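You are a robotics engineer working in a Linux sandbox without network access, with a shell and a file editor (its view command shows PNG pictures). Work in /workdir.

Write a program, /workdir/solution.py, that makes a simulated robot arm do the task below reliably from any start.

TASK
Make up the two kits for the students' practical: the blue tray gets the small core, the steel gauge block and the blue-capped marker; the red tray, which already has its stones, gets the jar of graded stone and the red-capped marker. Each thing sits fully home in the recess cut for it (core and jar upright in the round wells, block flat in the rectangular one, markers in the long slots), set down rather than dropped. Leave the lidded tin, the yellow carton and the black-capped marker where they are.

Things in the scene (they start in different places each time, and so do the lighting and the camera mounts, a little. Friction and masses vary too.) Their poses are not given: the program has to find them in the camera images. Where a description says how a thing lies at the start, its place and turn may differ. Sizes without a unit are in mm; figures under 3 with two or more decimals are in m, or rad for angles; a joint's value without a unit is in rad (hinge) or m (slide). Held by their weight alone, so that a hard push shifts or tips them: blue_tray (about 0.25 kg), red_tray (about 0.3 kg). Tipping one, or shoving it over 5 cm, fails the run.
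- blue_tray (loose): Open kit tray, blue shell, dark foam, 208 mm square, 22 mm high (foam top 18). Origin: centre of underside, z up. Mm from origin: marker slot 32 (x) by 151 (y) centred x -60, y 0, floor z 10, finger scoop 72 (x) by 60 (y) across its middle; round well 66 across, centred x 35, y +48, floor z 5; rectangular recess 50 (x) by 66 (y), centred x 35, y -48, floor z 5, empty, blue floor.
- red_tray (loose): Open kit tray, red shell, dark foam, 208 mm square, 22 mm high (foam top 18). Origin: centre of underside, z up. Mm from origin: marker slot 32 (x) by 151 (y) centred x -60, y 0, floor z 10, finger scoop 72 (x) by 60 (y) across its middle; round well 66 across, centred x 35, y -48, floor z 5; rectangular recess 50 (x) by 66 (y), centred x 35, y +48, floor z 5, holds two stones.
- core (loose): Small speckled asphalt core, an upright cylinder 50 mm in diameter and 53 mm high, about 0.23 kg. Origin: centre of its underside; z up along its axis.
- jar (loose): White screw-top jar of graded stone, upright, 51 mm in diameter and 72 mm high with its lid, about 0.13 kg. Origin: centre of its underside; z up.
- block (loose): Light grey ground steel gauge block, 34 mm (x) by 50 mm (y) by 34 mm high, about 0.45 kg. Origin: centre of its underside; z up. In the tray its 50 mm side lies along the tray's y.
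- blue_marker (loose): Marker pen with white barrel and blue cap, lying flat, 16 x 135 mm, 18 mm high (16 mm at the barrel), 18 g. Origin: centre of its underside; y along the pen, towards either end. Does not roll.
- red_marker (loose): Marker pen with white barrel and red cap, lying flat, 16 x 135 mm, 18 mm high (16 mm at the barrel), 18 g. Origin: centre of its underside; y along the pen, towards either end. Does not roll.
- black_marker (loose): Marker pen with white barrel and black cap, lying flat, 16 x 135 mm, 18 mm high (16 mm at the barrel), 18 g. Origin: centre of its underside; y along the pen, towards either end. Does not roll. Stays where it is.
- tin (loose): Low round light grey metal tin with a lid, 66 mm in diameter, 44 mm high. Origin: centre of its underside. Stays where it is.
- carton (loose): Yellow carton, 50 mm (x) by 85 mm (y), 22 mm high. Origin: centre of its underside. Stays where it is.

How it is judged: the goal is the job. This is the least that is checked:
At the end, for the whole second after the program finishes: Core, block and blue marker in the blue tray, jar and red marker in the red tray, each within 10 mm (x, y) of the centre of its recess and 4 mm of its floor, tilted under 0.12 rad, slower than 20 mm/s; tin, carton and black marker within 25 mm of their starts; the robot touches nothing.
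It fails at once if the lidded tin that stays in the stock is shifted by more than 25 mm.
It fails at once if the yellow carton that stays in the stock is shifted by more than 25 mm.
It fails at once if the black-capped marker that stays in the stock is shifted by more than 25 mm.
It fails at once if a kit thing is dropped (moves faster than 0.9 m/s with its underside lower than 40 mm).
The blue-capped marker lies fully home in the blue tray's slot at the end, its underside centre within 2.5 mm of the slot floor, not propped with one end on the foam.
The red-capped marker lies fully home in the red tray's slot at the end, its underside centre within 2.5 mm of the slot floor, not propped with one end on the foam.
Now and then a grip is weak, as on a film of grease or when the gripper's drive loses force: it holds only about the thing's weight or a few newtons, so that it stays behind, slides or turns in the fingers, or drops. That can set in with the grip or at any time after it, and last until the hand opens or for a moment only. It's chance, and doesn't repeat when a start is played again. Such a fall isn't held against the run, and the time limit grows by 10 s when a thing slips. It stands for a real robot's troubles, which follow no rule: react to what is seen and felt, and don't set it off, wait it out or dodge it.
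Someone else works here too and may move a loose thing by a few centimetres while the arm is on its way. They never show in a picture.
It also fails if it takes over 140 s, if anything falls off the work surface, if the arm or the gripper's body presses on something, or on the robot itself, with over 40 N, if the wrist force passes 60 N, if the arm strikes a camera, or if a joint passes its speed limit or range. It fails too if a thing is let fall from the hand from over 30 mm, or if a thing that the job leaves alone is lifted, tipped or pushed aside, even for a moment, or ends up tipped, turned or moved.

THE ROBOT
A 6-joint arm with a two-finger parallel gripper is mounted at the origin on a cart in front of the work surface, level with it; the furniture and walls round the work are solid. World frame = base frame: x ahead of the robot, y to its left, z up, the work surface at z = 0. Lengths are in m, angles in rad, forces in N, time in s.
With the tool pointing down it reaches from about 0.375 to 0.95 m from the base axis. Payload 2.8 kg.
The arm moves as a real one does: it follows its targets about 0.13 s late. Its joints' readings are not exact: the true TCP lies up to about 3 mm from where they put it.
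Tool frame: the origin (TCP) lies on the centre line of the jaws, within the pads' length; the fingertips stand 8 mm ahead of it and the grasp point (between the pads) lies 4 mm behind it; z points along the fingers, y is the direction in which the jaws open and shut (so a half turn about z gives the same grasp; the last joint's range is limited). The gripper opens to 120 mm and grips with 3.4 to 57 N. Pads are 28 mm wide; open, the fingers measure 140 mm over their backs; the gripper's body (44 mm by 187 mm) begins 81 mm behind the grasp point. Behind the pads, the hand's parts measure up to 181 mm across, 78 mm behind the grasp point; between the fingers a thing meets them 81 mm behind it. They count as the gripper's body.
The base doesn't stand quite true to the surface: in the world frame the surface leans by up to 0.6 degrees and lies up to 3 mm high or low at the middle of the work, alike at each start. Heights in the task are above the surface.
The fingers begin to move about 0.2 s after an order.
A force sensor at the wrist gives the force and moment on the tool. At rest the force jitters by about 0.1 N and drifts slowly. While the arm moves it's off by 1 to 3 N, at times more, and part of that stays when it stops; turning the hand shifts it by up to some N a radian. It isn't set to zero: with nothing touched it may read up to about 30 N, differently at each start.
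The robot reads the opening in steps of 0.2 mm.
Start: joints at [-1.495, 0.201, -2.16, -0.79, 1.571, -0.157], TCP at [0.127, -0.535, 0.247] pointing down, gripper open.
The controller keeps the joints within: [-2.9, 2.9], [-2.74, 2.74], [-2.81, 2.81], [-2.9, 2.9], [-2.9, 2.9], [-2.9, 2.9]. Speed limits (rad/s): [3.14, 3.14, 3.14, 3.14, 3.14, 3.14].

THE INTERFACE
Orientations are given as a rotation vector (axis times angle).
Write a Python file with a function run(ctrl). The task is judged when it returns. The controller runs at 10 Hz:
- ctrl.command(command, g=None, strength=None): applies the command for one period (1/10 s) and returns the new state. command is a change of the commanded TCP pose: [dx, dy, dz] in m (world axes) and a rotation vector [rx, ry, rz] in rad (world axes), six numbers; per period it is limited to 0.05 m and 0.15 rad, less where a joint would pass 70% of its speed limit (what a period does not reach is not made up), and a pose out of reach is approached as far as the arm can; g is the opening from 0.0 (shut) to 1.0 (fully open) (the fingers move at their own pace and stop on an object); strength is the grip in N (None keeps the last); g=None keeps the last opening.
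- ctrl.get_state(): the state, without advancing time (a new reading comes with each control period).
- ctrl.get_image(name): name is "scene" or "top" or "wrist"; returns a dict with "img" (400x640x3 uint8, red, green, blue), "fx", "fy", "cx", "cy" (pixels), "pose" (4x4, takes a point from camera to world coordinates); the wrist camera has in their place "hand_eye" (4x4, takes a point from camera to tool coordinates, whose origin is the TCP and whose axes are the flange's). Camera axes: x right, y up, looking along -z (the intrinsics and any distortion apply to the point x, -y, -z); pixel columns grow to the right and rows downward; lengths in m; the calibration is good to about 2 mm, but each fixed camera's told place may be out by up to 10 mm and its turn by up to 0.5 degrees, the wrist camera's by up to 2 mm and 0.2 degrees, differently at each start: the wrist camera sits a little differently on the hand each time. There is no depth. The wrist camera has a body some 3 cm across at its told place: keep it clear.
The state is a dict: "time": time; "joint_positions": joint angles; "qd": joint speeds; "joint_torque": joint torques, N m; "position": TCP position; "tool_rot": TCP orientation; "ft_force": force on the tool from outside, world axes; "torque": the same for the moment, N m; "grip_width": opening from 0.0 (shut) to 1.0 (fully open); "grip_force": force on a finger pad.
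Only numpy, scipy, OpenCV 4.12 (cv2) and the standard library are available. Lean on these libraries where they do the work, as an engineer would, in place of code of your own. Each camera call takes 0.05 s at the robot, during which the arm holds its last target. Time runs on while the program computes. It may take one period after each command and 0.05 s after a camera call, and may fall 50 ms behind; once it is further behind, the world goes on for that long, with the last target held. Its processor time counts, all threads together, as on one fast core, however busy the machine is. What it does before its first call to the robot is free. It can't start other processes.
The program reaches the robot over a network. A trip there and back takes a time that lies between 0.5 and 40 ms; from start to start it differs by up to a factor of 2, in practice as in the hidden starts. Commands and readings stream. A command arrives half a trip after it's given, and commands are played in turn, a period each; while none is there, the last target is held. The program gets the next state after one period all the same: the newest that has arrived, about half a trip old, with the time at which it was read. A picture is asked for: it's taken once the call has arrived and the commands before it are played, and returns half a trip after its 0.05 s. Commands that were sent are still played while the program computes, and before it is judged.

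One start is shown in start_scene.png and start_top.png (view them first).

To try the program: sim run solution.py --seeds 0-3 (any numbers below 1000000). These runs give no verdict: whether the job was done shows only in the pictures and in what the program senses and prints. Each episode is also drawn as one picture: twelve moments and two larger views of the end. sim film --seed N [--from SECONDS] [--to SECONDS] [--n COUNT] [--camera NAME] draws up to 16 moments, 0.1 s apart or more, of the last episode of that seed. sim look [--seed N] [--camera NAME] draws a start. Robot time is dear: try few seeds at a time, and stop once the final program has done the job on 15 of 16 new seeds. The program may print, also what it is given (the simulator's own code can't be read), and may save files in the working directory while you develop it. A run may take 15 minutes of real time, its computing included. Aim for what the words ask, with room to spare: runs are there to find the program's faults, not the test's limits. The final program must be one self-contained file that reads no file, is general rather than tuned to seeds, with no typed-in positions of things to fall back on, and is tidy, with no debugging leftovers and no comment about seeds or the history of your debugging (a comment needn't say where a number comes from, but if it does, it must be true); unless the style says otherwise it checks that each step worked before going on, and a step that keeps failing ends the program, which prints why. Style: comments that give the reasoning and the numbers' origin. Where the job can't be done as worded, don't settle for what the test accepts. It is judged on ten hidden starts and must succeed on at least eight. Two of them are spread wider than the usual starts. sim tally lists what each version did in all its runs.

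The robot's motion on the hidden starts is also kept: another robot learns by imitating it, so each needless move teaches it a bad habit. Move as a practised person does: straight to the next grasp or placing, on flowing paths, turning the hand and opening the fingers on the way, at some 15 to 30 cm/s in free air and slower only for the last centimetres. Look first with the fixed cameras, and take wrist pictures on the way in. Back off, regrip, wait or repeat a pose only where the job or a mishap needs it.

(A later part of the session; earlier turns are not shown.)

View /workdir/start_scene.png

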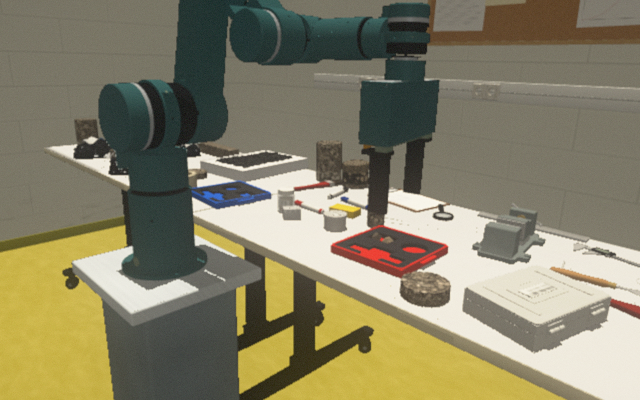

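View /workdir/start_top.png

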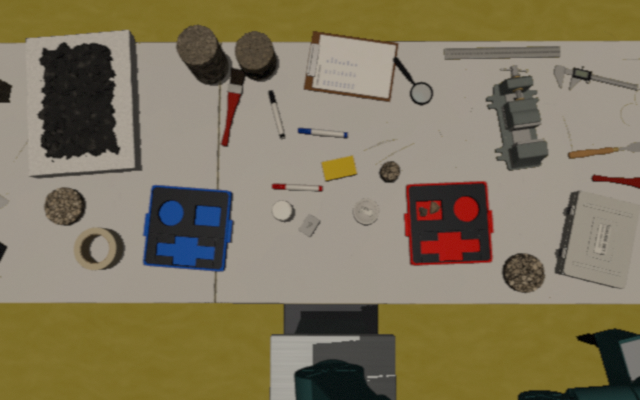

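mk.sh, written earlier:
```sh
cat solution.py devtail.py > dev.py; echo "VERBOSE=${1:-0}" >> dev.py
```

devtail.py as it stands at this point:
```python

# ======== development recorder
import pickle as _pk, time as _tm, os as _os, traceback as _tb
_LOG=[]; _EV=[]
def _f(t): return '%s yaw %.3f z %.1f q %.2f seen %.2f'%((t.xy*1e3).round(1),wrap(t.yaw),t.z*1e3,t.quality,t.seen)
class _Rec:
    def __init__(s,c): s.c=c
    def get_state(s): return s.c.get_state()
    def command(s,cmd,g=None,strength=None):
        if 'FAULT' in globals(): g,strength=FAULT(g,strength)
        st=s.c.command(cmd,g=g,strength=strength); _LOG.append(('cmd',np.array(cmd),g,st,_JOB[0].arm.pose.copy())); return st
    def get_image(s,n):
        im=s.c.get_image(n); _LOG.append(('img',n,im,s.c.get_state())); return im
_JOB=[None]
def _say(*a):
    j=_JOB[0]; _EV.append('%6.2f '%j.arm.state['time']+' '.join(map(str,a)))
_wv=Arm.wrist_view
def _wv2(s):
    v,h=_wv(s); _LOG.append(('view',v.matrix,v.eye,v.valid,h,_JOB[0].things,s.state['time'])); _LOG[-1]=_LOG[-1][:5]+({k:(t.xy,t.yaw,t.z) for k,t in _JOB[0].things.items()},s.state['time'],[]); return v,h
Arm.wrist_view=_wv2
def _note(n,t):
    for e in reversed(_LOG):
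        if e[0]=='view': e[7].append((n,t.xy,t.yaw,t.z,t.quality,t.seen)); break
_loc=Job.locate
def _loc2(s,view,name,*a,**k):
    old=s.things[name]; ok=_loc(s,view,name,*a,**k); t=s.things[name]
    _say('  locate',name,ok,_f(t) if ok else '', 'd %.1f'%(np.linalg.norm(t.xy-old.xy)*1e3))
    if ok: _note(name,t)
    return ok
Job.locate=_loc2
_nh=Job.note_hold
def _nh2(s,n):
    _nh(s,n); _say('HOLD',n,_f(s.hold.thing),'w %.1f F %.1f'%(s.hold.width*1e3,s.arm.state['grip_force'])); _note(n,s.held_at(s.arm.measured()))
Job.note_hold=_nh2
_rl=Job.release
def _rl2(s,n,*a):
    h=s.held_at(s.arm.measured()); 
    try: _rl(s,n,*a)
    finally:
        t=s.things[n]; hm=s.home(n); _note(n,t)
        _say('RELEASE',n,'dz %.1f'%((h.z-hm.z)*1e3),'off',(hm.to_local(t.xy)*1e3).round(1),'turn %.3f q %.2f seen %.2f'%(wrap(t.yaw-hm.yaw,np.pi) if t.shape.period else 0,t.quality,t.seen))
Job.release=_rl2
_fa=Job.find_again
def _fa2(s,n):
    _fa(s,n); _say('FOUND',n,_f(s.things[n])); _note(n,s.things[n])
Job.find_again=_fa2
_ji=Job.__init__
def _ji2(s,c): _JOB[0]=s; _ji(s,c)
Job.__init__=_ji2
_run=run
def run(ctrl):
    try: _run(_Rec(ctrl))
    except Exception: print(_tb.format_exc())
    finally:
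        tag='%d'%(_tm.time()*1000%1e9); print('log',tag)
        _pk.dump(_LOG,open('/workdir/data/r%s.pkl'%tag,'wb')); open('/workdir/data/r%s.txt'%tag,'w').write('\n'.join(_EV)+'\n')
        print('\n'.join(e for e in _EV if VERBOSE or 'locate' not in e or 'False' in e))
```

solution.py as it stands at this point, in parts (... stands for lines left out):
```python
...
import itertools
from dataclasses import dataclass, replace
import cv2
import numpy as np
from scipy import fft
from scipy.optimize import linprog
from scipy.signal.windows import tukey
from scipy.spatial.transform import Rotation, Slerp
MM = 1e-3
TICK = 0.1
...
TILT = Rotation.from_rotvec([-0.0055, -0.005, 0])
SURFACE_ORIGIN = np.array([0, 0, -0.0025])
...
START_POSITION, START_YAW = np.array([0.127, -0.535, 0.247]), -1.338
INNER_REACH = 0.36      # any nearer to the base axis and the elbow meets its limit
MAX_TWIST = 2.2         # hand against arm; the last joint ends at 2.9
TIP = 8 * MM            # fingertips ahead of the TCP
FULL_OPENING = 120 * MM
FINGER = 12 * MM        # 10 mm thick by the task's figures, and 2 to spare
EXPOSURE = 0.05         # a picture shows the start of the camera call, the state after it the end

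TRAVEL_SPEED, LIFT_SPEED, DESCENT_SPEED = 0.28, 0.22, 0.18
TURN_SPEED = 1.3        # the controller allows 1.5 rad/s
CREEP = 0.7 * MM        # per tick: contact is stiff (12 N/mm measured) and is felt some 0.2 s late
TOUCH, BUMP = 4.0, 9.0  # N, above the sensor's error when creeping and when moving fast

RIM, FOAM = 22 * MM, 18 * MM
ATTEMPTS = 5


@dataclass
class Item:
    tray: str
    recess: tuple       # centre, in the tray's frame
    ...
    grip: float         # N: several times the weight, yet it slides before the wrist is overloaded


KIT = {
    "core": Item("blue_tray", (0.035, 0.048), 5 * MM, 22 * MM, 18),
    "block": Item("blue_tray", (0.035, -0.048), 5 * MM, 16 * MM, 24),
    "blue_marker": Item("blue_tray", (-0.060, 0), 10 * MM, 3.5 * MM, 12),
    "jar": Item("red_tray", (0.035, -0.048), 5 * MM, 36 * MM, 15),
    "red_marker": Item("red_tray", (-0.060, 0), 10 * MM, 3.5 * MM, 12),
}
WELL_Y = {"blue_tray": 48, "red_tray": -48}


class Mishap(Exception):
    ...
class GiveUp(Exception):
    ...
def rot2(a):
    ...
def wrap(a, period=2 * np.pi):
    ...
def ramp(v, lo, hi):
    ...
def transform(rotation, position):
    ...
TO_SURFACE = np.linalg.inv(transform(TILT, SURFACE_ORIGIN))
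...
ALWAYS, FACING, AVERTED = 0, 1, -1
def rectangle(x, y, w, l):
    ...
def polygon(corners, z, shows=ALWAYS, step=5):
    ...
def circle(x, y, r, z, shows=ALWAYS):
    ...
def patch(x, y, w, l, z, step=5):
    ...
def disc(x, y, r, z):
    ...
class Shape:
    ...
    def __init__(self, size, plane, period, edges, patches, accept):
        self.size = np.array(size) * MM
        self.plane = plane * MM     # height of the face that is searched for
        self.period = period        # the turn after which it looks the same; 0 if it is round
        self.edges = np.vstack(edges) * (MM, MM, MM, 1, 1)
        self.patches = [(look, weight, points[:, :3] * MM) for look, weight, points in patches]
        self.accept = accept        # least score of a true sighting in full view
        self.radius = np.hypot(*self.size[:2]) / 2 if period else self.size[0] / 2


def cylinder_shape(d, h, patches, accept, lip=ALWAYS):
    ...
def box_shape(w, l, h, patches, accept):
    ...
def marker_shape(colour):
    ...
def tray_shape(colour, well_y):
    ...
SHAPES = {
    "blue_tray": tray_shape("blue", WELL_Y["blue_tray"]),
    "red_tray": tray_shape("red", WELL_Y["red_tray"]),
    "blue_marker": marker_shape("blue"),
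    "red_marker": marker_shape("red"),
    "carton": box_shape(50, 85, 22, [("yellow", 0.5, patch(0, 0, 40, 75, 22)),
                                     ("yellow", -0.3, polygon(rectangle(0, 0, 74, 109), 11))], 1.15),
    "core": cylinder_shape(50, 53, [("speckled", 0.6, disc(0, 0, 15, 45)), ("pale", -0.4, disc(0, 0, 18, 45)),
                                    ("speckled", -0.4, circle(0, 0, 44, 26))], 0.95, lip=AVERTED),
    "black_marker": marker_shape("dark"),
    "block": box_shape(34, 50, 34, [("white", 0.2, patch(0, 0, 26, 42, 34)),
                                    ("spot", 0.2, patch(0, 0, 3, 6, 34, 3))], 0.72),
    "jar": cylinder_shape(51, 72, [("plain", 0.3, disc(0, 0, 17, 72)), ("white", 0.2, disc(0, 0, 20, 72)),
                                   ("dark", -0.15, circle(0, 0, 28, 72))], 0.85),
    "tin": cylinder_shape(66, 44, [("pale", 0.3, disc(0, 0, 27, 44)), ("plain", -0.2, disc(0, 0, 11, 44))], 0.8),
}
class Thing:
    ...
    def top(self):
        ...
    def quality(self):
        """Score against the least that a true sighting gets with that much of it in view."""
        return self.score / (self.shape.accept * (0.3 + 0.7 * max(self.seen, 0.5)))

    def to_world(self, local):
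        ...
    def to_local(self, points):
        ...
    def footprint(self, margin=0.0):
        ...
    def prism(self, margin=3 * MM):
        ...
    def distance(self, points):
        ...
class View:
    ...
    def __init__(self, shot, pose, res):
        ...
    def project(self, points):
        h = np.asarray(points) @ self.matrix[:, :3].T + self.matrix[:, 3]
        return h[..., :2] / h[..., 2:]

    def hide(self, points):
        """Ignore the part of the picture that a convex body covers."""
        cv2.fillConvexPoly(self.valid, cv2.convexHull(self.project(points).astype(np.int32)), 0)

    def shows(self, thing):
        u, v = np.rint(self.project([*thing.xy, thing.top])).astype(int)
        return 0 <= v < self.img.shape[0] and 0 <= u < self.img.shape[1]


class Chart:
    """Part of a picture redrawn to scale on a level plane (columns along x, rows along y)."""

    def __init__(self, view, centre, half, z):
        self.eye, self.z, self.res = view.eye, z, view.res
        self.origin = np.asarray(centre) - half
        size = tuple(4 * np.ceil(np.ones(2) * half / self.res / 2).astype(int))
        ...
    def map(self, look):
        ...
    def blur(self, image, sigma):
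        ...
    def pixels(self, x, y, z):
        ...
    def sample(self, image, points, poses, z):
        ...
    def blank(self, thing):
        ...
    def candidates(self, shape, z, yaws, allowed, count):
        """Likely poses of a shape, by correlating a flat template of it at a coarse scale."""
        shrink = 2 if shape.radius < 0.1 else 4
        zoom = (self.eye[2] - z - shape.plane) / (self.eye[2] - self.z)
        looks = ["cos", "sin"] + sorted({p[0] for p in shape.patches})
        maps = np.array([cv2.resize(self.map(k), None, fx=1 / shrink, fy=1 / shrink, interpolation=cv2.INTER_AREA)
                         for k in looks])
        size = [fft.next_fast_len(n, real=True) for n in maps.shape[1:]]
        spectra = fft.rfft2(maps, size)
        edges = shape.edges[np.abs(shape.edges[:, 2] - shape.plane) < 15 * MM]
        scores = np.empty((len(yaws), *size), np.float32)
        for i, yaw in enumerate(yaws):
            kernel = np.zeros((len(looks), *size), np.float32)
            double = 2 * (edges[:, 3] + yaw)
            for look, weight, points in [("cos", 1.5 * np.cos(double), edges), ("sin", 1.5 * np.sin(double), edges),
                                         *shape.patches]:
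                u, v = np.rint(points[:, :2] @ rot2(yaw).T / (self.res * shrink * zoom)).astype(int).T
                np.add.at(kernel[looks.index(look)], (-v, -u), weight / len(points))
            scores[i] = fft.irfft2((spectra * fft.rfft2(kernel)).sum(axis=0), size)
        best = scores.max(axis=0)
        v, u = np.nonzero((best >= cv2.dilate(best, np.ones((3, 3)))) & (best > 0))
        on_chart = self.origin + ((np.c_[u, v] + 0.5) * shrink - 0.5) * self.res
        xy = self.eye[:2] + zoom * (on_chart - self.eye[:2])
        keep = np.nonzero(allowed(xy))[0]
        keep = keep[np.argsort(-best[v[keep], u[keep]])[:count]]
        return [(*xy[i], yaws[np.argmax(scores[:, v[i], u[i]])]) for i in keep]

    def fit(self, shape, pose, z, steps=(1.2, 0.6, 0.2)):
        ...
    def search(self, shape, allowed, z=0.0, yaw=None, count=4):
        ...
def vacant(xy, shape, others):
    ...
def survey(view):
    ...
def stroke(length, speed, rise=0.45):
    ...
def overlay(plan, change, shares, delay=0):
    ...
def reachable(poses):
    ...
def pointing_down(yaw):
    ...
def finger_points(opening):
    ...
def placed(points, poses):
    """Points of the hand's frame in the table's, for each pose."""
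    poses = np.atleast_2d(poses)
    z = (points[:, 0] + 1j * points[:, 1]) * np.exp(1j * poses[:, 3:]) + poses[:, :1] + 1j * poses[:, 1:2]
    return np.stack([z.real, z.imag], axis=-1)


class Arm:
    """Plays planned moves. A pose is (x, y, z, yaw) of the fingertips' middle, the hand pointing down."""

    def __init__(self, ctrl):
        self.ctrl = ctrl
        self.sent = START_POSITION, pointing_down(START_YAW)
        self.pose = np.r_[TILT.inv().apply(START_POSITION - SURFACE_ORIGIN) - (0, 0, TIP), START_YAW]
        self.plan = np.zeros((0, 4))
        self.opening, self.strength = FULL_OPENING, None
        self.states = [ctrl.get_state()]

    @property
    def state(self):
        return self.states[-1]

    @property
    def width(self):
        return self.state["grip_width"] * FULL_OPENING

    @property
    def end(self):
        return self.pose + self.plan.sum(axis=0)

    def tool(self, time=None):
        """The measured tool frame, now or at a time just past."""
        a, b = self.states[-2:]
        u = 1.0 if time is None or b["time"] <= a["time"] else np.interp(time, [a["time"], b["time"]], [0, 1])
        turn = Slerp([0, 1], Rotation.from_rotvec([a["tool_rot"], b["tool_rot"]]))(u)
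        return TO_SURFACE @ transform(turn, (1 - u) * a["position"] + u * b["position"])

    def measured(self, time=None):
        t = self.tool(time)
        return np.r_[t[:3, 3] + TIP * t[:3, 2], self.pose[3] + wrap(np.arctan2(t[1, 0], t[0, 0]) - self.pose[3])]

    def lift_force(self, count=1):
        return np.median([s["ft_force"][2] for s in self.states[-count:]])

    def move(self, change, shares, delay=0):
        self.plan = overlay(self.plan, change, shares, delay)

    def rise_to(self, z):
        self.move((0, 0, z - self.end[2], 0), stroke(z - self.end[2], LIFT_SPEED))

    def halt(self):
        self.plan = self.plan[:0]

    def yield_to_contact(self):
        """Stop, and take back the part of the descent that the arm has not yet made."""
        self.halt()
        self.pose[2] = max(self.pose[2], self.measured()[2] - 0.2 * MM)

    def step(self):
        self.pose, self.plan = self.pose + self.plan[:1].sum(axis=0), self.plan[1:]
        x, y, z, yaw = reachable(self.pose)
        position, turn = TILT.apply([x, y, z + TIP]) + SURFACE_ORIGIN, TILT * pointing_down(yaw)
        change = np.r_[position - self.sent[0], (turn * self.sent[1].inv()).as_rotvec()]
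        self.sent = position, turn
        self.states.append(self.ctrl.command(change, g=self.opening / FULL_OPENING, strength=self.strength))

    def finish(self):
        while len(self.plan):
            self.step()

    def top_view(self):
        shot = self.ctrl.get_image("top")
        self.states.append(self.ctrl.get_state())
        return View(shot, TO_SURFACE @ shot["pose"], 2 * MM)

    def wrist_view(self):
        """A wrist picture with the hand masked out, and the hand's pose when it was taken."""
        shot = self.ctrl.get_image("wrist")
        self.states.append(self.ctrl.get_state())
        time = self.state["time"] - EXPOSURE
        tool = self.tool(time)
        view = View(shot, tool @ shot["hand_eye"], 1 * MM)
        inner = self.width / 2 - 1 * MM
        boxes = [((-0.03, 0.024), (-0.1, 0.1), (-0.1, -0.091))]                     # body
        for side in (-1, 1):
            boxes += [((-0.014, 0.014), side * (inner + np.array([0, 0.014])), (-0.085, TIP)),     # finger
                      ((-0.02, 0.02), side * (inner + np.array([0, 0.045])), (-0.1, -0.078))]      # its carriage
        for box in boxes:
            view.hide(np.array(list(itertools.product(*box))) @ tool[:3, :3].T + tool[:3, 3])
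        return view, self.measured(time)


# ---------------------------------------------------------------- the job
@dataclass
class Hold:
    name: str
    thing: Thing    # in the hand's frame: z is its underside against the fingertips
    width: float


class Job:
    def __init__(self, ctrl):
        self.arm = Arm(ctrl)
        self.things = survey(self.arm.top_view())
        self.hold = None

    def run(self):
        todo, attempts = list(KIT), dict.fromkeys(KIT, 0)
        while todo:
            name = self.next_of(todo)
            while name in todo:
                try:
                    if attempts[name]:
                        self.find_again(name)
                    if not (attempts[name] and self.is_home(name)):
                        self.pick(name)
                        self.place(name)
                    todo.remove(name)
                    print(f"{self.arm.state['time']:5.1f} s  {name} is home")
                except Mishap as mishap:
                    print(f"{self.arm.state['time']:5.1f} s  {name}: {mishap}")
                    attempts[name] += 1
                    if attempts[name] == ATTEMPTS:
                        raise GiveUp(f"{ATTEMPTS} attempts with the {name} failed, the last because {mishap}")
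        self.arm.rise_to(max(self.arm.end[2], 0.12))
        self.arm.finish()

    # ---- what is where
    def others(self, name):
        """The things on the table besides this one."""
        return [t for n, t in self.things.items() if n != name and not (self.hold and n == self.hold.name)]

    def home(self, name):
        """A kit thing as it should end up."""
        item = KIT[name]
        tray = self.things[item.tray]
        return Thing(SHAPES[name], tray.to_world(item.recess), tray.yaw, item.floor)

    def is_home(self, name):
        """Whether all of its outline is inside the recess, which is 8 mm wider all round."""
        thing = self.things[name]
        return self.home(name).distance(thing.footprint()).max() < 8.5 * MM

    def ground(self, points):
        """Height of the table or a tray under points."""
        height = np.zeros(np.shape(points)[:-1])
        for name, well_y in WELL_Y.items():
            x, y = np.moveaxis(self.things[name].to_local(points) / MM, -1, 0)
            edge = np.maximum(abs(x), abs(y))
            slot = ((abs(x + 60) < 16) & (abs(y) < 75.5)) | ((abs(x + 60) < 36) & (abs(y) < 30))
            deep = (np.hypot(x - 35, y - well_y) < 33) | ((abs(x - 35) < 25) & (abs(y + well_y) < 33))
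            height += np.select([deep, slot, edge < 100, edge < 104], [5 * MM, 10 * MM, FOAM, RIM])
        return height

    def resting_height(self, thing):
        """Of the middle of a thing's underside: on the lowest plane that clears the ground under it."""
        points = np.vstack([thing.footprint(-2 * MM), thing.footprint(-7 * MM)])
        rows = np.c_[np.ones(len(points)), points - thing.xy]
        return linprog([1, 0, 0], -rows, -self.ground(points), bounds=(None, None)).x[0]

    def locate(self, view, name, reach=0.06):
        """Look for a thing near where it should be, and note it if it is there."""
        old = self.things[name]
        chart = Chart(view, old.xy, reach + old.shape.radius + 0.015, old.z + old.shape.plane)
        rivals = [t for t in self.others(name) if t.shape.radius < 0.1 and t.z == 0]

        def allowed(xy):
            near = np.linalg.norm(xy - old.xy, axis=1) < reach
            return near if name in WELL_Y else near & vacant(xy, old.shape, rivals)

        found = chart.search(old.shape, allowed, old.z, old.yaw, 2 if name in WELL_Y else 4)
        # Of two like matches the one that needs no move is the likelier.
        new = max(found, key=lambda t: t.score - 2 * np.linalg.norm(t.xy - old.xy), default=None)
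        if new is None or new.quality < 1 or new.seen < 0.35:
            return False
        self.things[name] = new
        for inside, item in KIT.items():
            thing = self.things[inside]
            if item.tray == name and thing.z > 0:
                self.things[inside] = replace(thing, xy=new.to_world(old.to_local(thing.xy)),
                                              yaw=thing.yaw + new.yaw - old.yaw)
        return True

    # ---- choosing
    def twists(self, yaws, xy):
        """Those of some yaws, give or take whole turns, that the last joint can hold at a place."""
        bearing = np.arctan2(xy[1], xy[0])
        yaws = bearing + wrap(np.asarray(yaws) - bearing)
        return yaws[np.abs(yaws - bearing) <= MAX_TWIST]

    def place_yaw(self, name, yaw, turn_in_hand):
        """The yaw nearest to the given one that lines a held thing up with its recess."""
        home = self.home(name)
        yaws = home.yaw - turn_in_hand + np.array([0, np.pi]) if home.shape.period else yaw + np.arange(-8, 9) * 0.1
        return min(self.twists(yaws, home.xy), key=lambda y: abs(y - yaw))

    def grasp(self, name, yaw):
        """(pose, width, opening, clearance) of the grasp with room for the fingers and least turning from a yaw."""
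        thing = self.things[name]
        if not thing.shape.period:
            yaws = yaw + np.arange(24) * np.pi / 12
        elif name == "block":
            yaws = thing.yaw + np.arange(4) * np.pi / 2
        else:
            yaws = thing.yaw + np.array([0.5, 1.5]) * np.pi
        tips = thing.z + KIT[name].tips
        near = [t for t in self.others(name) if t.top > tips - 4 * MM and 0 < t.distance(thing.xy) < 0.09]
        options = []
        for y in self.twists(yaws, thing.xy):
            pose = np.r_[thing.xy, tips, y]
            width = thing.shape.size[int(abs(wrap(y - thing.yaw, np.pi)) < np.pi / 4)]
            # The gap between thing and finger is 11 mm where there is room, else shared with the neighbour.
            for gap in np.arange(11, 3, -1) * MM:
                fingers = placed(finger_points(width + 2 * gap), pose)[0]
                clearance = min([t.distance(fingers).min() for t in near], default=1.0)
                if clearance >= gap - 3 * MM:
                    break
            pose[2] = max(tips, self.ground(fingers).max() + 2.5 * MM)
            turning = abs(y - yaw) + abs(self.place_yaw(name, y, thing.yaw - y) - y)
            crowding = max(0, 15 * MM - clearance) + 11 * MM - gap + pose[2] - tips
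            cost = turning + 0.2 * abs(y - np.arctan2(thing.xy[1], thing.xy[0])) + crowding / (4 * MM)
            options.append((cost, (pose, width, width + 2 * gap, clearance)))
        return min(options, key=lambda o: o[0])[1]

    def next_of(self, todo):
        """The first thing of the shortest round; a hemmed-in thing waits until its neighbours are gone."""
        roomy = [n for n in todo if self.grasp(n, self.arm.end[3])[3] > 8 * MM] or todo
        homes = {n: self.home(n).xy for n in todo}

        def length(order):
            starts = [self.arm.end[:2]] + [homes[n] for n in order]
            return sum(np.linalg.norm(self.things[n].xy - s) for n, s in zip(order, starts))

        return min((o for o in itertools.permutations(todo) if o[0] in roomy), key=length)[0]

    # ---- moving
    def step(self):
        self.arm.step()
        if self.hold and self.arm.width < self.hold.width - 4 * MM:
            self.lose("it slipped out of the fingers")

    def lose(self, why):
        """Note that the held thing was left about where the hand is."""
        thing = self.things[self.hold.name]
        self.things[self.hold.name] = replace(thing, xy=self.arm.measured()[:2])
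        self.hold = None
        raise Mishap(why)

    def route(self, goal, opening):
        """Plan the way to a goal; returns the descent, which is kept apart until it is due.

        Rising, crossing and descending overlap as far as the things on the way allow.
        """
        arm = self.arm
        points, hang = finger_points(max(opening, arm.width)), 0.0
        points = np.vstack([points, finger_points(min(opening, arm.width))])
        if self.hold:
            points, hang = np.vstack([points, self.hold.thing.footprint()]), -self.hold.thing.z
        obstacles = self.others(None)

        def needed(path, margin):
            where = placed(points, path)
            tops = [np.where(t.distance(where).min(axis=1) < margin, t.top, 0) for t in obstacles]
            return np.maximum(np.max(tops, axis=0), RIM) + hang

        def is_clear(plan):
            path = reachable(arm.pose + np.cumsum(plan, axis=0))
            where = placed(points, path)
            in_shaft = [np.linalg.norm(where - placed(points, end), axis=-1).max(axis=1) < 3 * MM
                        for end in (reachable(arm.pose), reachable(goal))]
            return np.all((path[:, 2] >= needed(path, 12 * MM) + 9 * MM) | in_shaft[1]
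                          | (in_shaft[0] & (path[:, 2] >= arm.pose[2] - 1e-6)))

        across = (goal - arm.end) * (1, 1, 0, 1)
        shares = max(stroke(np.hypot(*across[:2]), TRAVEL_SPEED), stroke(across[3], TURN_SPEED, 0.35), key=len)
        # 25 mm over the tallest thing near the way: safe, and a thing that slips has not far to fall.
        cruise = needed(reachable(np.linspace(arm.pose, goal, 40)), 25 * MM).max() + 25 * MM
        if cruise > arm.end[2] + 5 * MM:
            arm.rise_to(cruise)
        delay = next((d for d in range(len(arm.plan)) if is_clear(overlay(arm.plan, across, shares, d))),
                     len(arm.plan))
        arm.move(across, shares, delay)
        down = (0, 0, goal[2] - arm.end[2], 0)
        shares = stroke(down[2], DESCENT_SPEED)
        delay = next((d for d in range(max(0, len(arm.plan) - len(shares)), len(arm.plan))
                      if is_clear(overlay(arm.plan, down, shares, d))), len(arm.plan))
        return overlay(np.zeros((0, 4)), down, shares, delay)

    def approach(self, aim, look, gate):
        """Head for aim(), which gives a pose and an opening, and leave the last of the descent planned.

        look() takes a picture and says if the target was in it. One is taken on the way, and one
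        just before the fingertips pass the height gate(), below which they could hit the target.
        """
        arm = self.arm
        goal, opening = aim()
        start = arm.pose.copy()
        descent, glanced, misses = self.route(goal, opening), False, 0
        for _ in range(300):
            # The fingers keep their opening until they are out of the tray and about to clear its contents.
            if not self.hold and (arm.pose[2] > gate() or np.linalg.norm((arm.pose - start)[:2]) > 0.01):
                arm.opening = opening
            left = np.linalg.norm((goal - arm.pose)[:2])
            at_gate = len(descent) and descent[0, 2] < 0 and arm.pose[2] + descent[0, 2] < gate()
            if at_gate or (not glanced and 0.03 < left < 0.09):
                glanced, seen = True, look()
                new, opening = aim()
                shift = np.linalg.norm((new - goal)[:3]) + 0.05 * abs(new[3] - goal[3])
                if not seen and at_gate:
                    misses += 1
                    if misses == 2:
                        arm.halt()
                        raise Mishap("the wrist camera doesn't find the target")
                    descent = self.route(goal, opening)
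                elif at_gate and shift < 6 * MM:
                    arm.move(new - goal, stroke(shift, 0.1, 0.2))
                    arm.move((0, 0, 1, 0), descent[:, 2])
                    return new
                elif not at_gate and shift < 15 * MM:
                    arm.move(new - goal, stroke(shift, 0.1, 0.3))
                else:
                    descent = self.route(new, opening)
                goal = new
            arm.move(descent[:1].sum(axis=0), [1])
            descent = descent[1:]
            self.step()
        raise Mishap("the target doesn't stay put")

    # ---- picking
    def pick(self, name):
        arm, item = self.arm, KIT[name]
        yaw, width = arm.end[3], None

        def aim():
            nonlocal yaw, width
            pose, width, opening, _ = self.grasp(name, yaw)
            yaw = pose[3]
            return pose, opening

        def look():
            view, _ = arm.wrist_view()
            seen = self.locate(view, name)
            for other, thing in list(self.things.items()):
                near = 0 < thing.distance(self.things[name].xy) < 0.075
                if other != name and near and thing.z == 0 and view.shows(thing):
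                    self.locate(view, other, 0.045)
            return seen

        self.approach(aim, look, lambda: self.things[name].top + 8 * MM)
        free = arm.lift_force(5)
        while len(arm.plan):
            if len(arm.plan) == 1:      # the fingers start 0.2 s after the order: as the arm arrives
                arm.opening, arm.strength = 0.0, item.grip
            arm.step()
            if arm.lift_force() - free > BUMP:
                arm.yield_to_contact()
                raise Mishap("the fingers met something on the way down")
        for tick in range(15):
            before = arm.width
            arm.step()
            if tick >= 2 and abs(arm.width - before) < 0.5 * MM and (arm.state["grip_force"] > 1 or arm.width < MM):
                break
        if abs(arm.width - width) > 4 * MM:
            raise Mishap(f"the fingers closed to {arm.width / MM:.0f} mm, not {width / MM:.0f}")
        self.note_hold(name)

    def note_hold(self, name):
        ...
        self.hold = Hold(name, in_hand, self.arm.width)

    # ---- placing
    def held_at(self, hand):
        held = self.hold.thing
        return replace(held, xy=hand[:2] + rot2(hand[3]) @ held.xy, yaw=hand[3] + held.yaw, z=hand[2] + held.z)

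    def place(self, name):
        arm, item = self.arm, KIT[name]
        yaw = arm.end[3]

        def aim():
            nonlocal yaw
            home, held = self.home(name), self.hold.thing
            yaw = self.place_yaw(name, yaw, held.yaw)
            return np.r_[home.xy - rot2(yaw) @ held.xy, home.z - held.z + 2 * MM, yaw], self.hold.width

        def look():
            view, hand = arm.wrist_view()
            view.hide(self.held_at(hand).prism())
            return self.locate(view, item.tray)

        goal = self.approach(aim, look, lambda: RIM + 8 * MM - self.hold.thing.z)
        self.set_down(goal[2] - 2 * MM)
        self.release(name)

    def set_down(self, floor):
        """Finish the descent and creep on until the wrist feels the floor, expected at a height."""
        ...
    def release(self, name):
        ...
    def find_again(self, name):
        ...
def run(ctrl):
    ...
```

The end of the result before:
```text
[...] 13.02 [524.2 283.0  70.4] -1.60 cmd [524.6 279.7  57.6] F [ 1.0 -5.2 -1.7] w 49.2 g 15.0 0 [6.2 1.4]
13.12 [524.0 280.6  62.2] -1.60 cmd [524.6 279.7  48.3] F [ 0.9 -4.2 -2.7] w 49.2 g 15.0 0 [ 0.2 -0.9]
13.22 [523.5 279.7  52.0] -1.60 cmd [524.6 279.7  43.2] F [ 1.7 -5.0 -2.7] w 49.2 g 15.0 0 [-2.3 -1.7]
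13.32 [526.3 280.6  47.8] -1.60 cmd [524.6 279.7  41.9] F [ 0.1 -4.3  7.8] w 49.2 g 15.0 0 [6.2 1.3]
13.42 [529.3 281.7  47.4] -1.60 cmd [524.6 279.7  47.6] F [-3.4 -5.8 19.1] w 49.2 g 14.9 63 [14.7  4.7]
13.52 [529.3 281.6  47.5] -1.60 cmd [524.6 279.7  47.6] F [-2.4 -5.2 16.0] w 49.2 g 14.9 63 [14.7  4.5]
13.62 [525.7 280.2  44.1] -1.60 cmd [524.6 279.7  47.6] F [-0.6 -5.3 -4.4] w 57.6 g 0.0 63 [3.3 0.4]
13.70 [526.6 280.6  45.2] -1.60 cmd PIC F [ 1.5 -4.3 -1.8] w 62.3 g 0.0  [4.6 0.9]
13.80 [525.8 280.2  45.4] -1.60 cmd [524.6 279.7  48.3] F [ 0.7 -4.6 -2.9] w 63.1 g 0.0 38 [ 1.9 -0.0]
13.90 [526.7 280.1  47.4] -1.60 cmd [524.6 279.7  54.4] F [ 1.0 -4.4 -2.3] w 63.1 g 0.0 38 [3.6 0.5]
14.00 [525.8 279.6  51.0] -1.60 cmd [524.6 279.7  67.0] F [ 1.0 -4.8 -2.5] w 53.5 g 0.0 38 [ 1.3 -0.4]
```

```bash
cd /workdir; python3 - <<'E'
s=open('solution.py').read()
def rep(a,b,cnt=1):
    global s
    assert a in s,a
    s=s.replace(a,b)
def between(a,b,new):
    global s
    i=s.index(a); j=s.index(b,i); s=s[:i]+new+s[j:]
between("    def shows(self, thing):","class Chart",'''    def share(self, thing):
        """How much of a thing's top is in plain view."""
        top = np.array([(*p, thing.top) for p in thing.footprint()])
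        u, v = self.project(top).astype(np.float32).T[:, None]
        return cv2.remap(self.valid, u, v, cv2.INTER_NEAREST).mean() / 255


''')
rep("max(self.seen, 0.5)))","max(self.seen, self.shape.least_seen)))")
rep("        self.radius = np.hypot(*self.size[:2]) / 2 if period else self.size[0] / 2\n","        self.radius = np.hypot(*self.size[:2]) / 2 if period else self.size[0] / 2\n        self.is_tray = self.radius > 0.1\n        self.least_seen = 0.22 if self.is_tray else 0.5   # a tray has edges to spare\n")
rep("shrink = 2 if shape.radius < 0.1 else 4","shrink = 4 if shape.is_tray else 2")
rep("        self.states = [ctrl.get_state()]\n","        self.shot = ctrl.get_image(\"wrist\")     # kept for its calibration\n        self.states = [ctrl.get_state()]\n")
between('''        shot = self.ctrl.get_image("wrist")''',"        inner = self.width",'''        self.shot = self.ctrl.get_image("wrist")
        self.states.append(self.ctrl.get_state())
        time = self.state["time"] - EXPOSURE
        return self.outlook(time), self.measured(time)

    def outlook(self, time=None):
        """The wrist camera's field of view; without a time it only tells what a picture would show."""
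        tool = self.tool(time)
        view = View(self.shot, tool @ self.shot["hand_eye"], 1 * MM)
''')
between("        boxes = [((-0.03","        for box in boxes",'''        boxes = [((-0.03, 0.02), (-0.1, 0.1), (-0.1, -0.089))]      # body
        for side in (-1, 1):                                        # fingers and their carriages
            boxes += [((-0.014, 0.014), side * (inner + np.array([0, 0.013])), (-0.085, TIP)),
                      ((-0.02, 0.02), side * (inner + np.array([0, 0.04])), (-0.1, -0.081))]
''')
rep("        return view, self.measured(time)\n","        return view\n")
rep("self.measured()[2] - 0.2 * MM)","self.measured()[2] + 0.3 * MM)")
rep("CREEP = 0.7 * MM ","CREEP = 0.6 * MM ")
rep("TOUCH, BUMP = 4.0, 9.0","TOUCH, BUMP = 3.0, 8.0")
rep("        self.hold = None\n\n    def run","        self.hold = None\n        self.rough = {name: t.xy for name, t in self.things.items()}    # known from the top camera only\n        self.top_errors = []\n\n    def run")
between("    def locate(self","    # ---- choosing",'''    def locate(self, view, name, reach=0.06):
        """Look for a thing near where it should be, and note it if it is there."""
        old = self.things[name]
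        shape = old.shape
        chart = Chart(view, old.xy, reach + shape.radius + 0.015, old.z + shape.plane)
        rivals = [] if shape.is_tray else [t for t in self.others(name) if not t.shape.is_tray and t.z == 0]

        def moved(xy):
            return np.linalg.norm(xy - old.xy, axis=-1)

        found = chart.search(shape, lambda xy: (moved(xy) < reach) & vacant(xy, shape, rivals), old.z, old.yaw,
                             2 if shape.is_tray else 4)
        # That a thing has moved takes a better view than that it hasn't.
        found = [t for t in found if t.quality > 1 and t.seen > shape.least_seen * (1.4 if moved(t.xy) > 0.01 else 1)]
        if not found:
            return False
        new = self.things[name] = max(found, key=lambda t: t.score - 2 * moved(t.xy))
        for inside, item in KIT.items():
            thing = self.things[inside]
            if item.tray == name and thing.z > 0:
                self.things[inside] = replace(thing, xy=new.to_world(old.to_local(thing.xy)),
                                              yaw=thing.yaw + new.yaw - old.yaw)
        if name in self.rough:
            self.top_errors.append(new.xy - self.rough.pop(name))
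        return True

    def look_round(self, view, target):
        """Find a target, its neighbours, and whatever else the wrist camera sees for the first time."""
        seen = self.locate(view, target)
        for name, thing in list(self.things.items()):
            near = 0 < thing.distance(self.things[target].xy) < 0.075
            if name != target and thing.z == 0 and view.share(thing) > (0.5 if near else 0.9 if name in self.rough else 1):
                self.locate(view, name, 0.045)
        # The top camera's error is much the same for all things; the median ignores one that was moved.
        if len(self.top_errors) >= 3:
            for name, xy in self.rough.items():
                self.things[name] = replace(self.things[name], xy=xy + np.median(self.top_errors, axis=0))
        return seen

''')
rep("needed(path, 12 * MM) + 9 * MM)","needed(path, 12 * MM) + CLEAR)")
rep("ATTEMPTS = 5","CLEAR = 10 * MM         # least height over anything; in motion the arm strays 3 mm from its path\nATTEMPTS = 5")
between("        cruise = needed(","        delay = next",'''        tallest = needed(reachable(np.linspace(arm.pose, goal, 40)), 25 * MM).max()
        if arm.end[2] < tallest + CLEAR:
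            arm.rise_to(tallest + 25 * MM + (5 * MM if self.hold else 0))
''')
between("    def approach(","    # ---- picking",'''    def open_to(self, opening):
        """Set the fingers as soon as they can move without meeting anything."""
        arm = self.arm
        sweep = placed(np.vstack([finger_points(w) for w in np.linspace(arm.width, opening, 4)]), arm.pose)[0]
        if all(t.top < arm.pose[2] or t.distance(sweep).min() > 4 * MM for t in self.others(None)):
            arm.opening = opening

    def approach(self, target, aim, look):
        """Head for aim(), which gives a pose and an opening, and leave the last of the descent planned.

        look() takes a picture and says if the target was in it. One is taken on the way, and one at
        the gate: the last moment before the hand, or what it holds, is low enough to hit the target.
        """
        arm = self.arm
        goal, opening = aim()
        descent, glanced, misses = self.route(goal, opening), False, 0
        for _ in range(200):
            thing = self.things[target]
            gate = thing.top + CLEAR - (self.hold.thing.z if self.hold else 0)
            sinking = descent[:1, 2].sum() + arm.plan[:1, 2].sum()
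            at_gate = not len(descent) or (sinking < 0 and arm.pose[2] + sinking < gate)
            glance = (not glanced and 0.04 < np.linalg.norm((goal - arm.pose)[:2]) < 0.10
                      and arm.outlook().share(thing) > (0.4 if thing.shape.is_tray else 0.9))
            if at_gate or glance:
                glanced, seen = True, look()
                new, opening = aim()
                shift = np.linalg.norm((new - goal)[:3]) + 0.05 * abs(new[3] - goal[3])
                misses += at_gate and not seen
                if misses == 2:
                    arm.halt()
                    raise Mishap(f"the wrist camera doesn't find the {target}")
                if at_gate and not seen:    # let the arm catch up, for a better view
                    descent = np.vstack([np.zeros((len(arm.plan) + 2, 4)), self.route(new, opening)])
                elif shift < (6 * MM if at_gate else 20 * MM):
                    arm.move(new - goal, stroke(shift, 0.1, 0.25))
                else:
                    descent = self.route(new, opening)
                goal = new
                if at_gate and seen and shift < 15 * MM:
                    arm.move((0, 0, 1, 0), descent[:, 2])
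                    if not self.hold:
                        arm.opening = opening
                    return goal
            if not self.hold:
                self.open_to(opening)
            arm.move(descent[:1].sum(axis=0), [1])
            descent = descent[1:]
            self.step()
        raise Mishap(f"the {target} doesn't stay put")

''')
between("        def look():\n            view, _","        free = arm.lift_force(5)","        self.approach(name, aim, lambda: self.look_round(arm.wrist_view()[0], name))\n")
between("        for tick in range(15):","        if abs(arm.width - width)",'''        for _ in range(12):
            before = arm.width
            arm.step()
            if arm.width < width + 2 * MM and (arm.state["grip_force"] > item.grip / 2 or before - arm.width < MM):
                break
''')
rep('''            view.hide(self.held_at(hand).prism())
''','''            self.note_slide(view, hand)
            view.hide(self.held_at(hand).prism())
''')
rep("self.approach(aim, look, lambda: RIM + 8 * MM - self.hold.thing.z)","self.approach(item.tray, aim, look)")
rep("    def place(self, name):",'''    def note_slide(self, view, hand):
        """See how far a weak grip has let the thing slide down, so that it still lands gently."""
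        held = self.held_at(hand)
        chart = Chart(view, held.xy, held.shape.radius + 0.05, held.z + held.shape.plane)
        slides = np.arange(0, max(held.top - hand[2] - 4 * MM, MM), 1.5 * MM)
        fits = [chart.fit(held.shape, (*held.xy, held.yaw), held.z - s, steps=(0.4,)) for s in slides]
        best = max(fits, key=lambda t: t.score)
        if best.quality > 1 and best.score > fits[0].score + 0.08:
            self.hold.thing = replace(self.hold.thing, z=best.z - hand[2])
        return best

    def place(self, name):''')
rep("home.z - held.z + 2 * MM","home.z - held.z + HOVER"); rep("goal[2] - 2 * MM)","goal[2] - HOVER)")
rep("TOUCH, BUMP =","HOVER = 1.5 * MM        # the descent ends this far above the floor, and creeping does the rest\nTOUCH, BUMP =")
rep('5 * MM, 36 * MM, 15)','5 * MM, 32 * MM, 15)')
open('solution.py','w').write(s)
s=open('devtail.py').read()
s=s.replace("_rl=Job.release",'''_ns=Job.note_slide
def _ns2(s,v,h):
    z=s.hold.thing.z; b=_ns(s,v,h); _note(s.hold.name,s.held_at(h))
    _say('  locate slide' if z==s.hold.thing.z and b.quality>1 else 'SLIDE',s.hold.name,'%.1f q %.2f'%((z-s.hold.thing.z)*1e3,b.quality)); return b
Job.note_slide=_ns2
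_rl=Job.release''')
open('devtail.py','w').write(s)
E
sh mk.sh 1; sim run dev.py --seeds 1-2
```

```text
seed 1: ran (32.09 s, 0.47 s of it while the program computed)
  peaks (forces smoothed over 0.04 s; joint_speed as a share of its limit): {'wrist_N': 9.12, 'joint_speed': 0.48}
  printed:
      7.3 s  core is home
     12.6 s  jar is home
     18.2 s  blue_marker is home
     23.7 s  block is home
     29.8 s  red_marker is home
    log 218941504
      3.14   locate core True [458.7  20.8] yaw 0.000 z 0.0 q 1.83 seen 0.81 d 23.2
      3.14   locate carton True [385.3 -36.4] yaw 1.218 z 0.0 q 1.42 seen 1.00 d 14.2
      3.14   locate block True [559.2   7.8] yaw 0.415 z 0.0 q 1.65 seen 1.00 d 13.2
      3.14   locate jar True [503.5 -70.7] yaw 0.000 z 0.0 q 1.49 seen 0.91 d 12.1
      3.48   locate core True [459.2  19.3] yaw 0.000 z 0.0 q 1.62 seen 1.00 d 1.6
      3.48   locate carton True [385.5 -36.6] yaw 1.218 z 0.0 q 1.43 seen 1.00 d 0.3
      3.48   locate block True [558.8   7.4] yaw 0.415 z 0.0 q 1.62 seen 1.00 d 0.5
      3.48   locate tin True [560.7 104. ] yaw 0.000 z 0.0 q 1.40 seen 0.94 d 0.5
      4.42 HOLD core [-2.1  1.1] yaw 1.571 z -21.7 q 1.95 seen 0.61 w 49.8 F 18.0
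      5.60 SLIDE core 6.0 q 1.88
      5.60   locate blue_tray True [ 545.2 -244.9] yaw 0.221 z 0.0 q 1.82 seen 0.47 d 0.6
      5.98   locate slide core 0.0 q 1.89
      5.98   locate blue_tray True [ 546.5 -244.7] yaw 0.219 z 0.0 q 2.22 seen 0.66 d 1.2
      7.27 RELEASE core dz -2.1 off [-0.4  0.5] turn 0.000 q 1.69 seen 0.93
      8.45   locate jar True [506.9 -71.1] yaw 0.000 z 0.0 q 1.02 seen 1.00 d 3.4
      8.45   locate red_marker True [635.2 -55.2] yaw 1.742 z 0.0 q 1.43 seen 0.89 d 5.8
      9.43 HOLD jar [-0.3  1.4] yaw 1.571 z -32.2 q 1.14 seen 0.58 w 49.2 F 15.0
     11.32 SLIDE jar 4.5 q 1.23
     11.32   locate red_tray True [492.5 332.7] yaw -0.049 z 0.0 q 1.34 seen 0.25 d 2.3
     12.60 RELEASE jar dz -1.7 off [0.6 0.6] turn 0.000 q 1.13 seen 0.84
     13.58   locate blue_marker True [460.7 157.3] yaw 0.949 z 0.0 q 1.53 seen 1.00 d 5.0
     13.58   locate red_tray True [491.7 332.3] yaw -0.054 z 0.0 q 1.65 seen 0.53 d 0.9
     14.12   locate blue_marker True [459.8 157.7] yaw 0.932 z 0.0 q 1.55 seen 0.85 d 0.9
     14.90 HOLD blue_marker [0.2 0.8] yaw 1.571 z -4.2 q 1.47 seen 0.55 w 16.3 F 12.0
     16.78   locate slide blue_marker 0.0 q 1.36
     16.78   locate blue_tray True [ 545.9 -245.8] yaw 0.217 z 0.0 q 1.77 seen 0.51 d 1.3
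     17.17   locate slide blue_marker 0.0 q 1.28
     17.17   locate blue_tray True [ 546.5 -245.4] yaw 0.219 z 0.0 q 1.68 seen 0.76 d 0.8
     18.25 RELEASE blue_marker dz 0.1 off [ 2.  -1.2] turn 0.001 q 1.29 seen 0.90
     19.83   locate block True [559.3   8.7] yaw 0.422 z 0.0 q 1.36 seen 0.65 d 1.4
     19.83   locate red_marker True [632.5 -53.9] yaw 1.731 z 0.0 q 1.49 seen 1.00 d 3.0
     20.72 HOLD block [-2.   1.9] yaw 1.571 z -16.1 q 1.36 seen 0.47 w 33.9 F 23.9
     22.00   locate slide block 0.0 q 1.34
     22.00   locate blue_tray True [ 547.1 -244.8] yaw 0.221 z 0.0 q 1.47 seen 0.70 d 0.9
     22.58   locate slide block 0.0 q 1.47
     22.58   locate blue_tray True [ 548.2 -244.6] yaw 0.213 z 0.0 q 1.08 seen 0.56 d 1.0
     23.67 RELEASE block dz 0.1 off [ 0.9 -1.1] turn 0.007 q 1.50 seen 1.00
     24.95   locate red_marker True [630.5 -53.5] yaw 1.719 z 0.0 q 1.49 seen 0.94 d 2.1
     24.95   locate blue_tray True [ 545.6 -244.2] yaw 0.223 z 0.0 q 1.33 seen 0.73 d 2.6
     25.43   locate red_marker True [626.8 -54.2] yaw 1.737 z 0.0 q 1.42 seen 0.66 d 3.7
     26.22 HOLD red_marker [-0.4  0.7] yaw 1.571 z -3.8 q 1.43 seen 0.55 w 16.3 F 12.0
     28.00   locate slide red_marker 0.0 q 1.37
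     28.00   locate red_tray True [488.5 329.5] yaw -0.050 z 0.0 q 1.79 seen 0.66 d 4.2
     28.48   locate slide red_marker 0.0 q 1.24
     28.48   locate red_tray True [489.6 326.5] yaw -0.058 z 0.0 q 1.56 seen 0.74 d 3.1
     29.76 RELEASE red_marker dz -1.7 off [-1.  -0.5] turn -0.000 q 1.27 seen 0.87
seed 2: ran (32.77 s, 0.5 s of it while the program computed)
  peaks (forces smoothed over 0.04 s; joint_speed as a share of its limit): {'wrist_N': 15.45, 'joint_speed': 0.51}; upsets: ['core was moved 19 mm at 3.2 s']
  printed:
      7.4 s  core is home
     13.0 s  block is home
     19.5 s  blue_marker is home
     24.7 s  jar is home
     30.4 s  red_marker is home
    log 218939048
      3.65   locate core True [566.4  31. ] yaw 0.000 z 0.0 q 1.78 seen 0.94 d 11.8
      3.65   locate blue_marker True [693.3  42.1] yaw -2.150 z 0.0 q 1.55 seen 1.00 d 9.3
      3.65   locate block True [625.1 -52.5] yaw 1.308 z 0.0 q 1.25 seen 1.00 d 9.2
      3.65   locate jar True [455.5 -12. ] yaw 0.000 z 0.0 q 1.48 seen 1.00 d 7.7
      4.80 HOLD core [ 0.7 -0.1] yaw 1.571 z -22.0 q 1.83 seen 0.60 w 49.8 F 18.0
      5.89   locate slide core 0.0 q 1.78
      5.89   locate blue_tray True [ 417.6 -192. ] yaw -0.195 z 0.0 q 2.15 seen 0.61 d 3.4
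      6.29   locate slide core 0.0 q 1.34
      6.29   locate blue_tray True [ 417.8 -193.2] yaw -0.202 z 0.0 q 2.15 seen 0.71 d 1.2
      7.39 RELEASE core dz 0.0 off [1. 0.] turn 0.000 q 1.40 seen 0.91
      8.38   locate block True [628.  -52.8] yaw 1.295 z 0.0 q 1.67 seen 0.77 d 2.9
      8.38   locate black_marker True [ 628.6 -139. ] yaw -1.278 z 0.0 q 1.46 seen 1.00 d 5.4
      8.88   locate block True [627.2 -51.9] yaw 1.308 z 0.0 q 1.58 seen 0.78 d 1.1
      9.77 HOLD block [-0.8  0.3] yaw -3.142 z -16.1 q 1.56 seen 0.60 w 49.9 F 24.0
     11.17   locate slide block 0.0 q 1.27
     11.17   locate blue_tray True [ 415.8 -194.9] yaw -0.179 z 0.0 q 1.81 seen 0.54 d 2.7
     11.87   locate slide block 0.0 q 1.13
     11.87   locate blue_tray True [ 418.3 -194.3] yaw -0.202 z 0.0 q 1.43 seen 0.58 d 2.5
     12.96 RELEASE block dz 0.1 off [ 1.6 -0.5] turn -0.006 q 1.22 seen 0.90
     14.65   locate blue_marker True [693.4  43.4] yaw -2.153 z 0.0 q 1.47 seen 1.00 d 1.3
     15.14   locate blue_marker True [692.3  50.3] yaw -2.273 z 0.0 q 1.14 seen 0.73 d 7.0
     16.24 HOLD blue_marker [ 3.8 -0.5] yaw -1.571 z -3.5 q 1.22 seen 0.60 w 16.3 F 12.0
     17.94   locate slide blue_marker 0.0 q 1.26
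     17.94   locate blue_tray True [ 415.9 -193.9] yaw -0.206 z 0.0 q 1.80 seen 0.69 d 2.4
     18.33   locate slide blue_marker 0.0 q 1.22
     18.33   locate blue_tray True [ 418.3 -192.9] yaw -0.204 z 0.0 q 1.54 seen 0.72 d 2.6
     19.52 RELEASE blue_marker dz 0.0 off [ 1.2 -0.9] turn 0.007 q 1.13 seen 0.95
     20.82   locate jar True [454.5 -15. ] yaw 0.000 z 0.0 q 1.46 seen 0.94 d 3.2
     21.82 HOLD jar [-2.4 -0.1] yaw 1.571 z -32.2 q 1.39 seen 0.59 w 49.8 F 15.0
     23.72   locate slide jar 0.0 q 1.48
     23.72   locate red_tray True [431.6 392.5] yaw -0.065 z 0.0 q 1.10 seen 0.30 d 1.7
     24.66 RELEASE jar dz 1.8 off [2.  0.5] turn 0.000 q 1.25 seen 0.91
     26.15   locate red_marker True [570.8 177.8] yaw -2.322 z 0.0 q 1.32 seen 1.00 d 3.9
     26.15   locate carton True [465.8 139.6] yaw 1.640 z 0.0 q 1.41 seen 1.00 d 1.6
     26.94 HOLD red_marker [-2.4  0.8] yaw -1.571 z -4.0 q 1.22 seen 0.57 w 16.3 F 12.0
     28.64   locate slide red_marker 0.0 q 1.19
     28.64   locate red_tray True [427.9 389.3] yaw -0.061 z 0.0 q 1.71 seen 0.83 d 4.9
     29.24   locate slide red_marker 0.0 q 1.29
     29.24   locate red_tray True [428.7 387.9] yaw -0.065 z 0.0 q 1.42 seen 0.76 d 1.6
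     30.43 RELEASE red_marker dz 0.1 off [2.6 2.8] turn -0.001 q 1.22 seen 0.92
seed 1 drawn, picture: /workdir/pics/film_7_1.png
seed 2 drawn, picture: /workdir/pics/film_7_2.png
2 run
```

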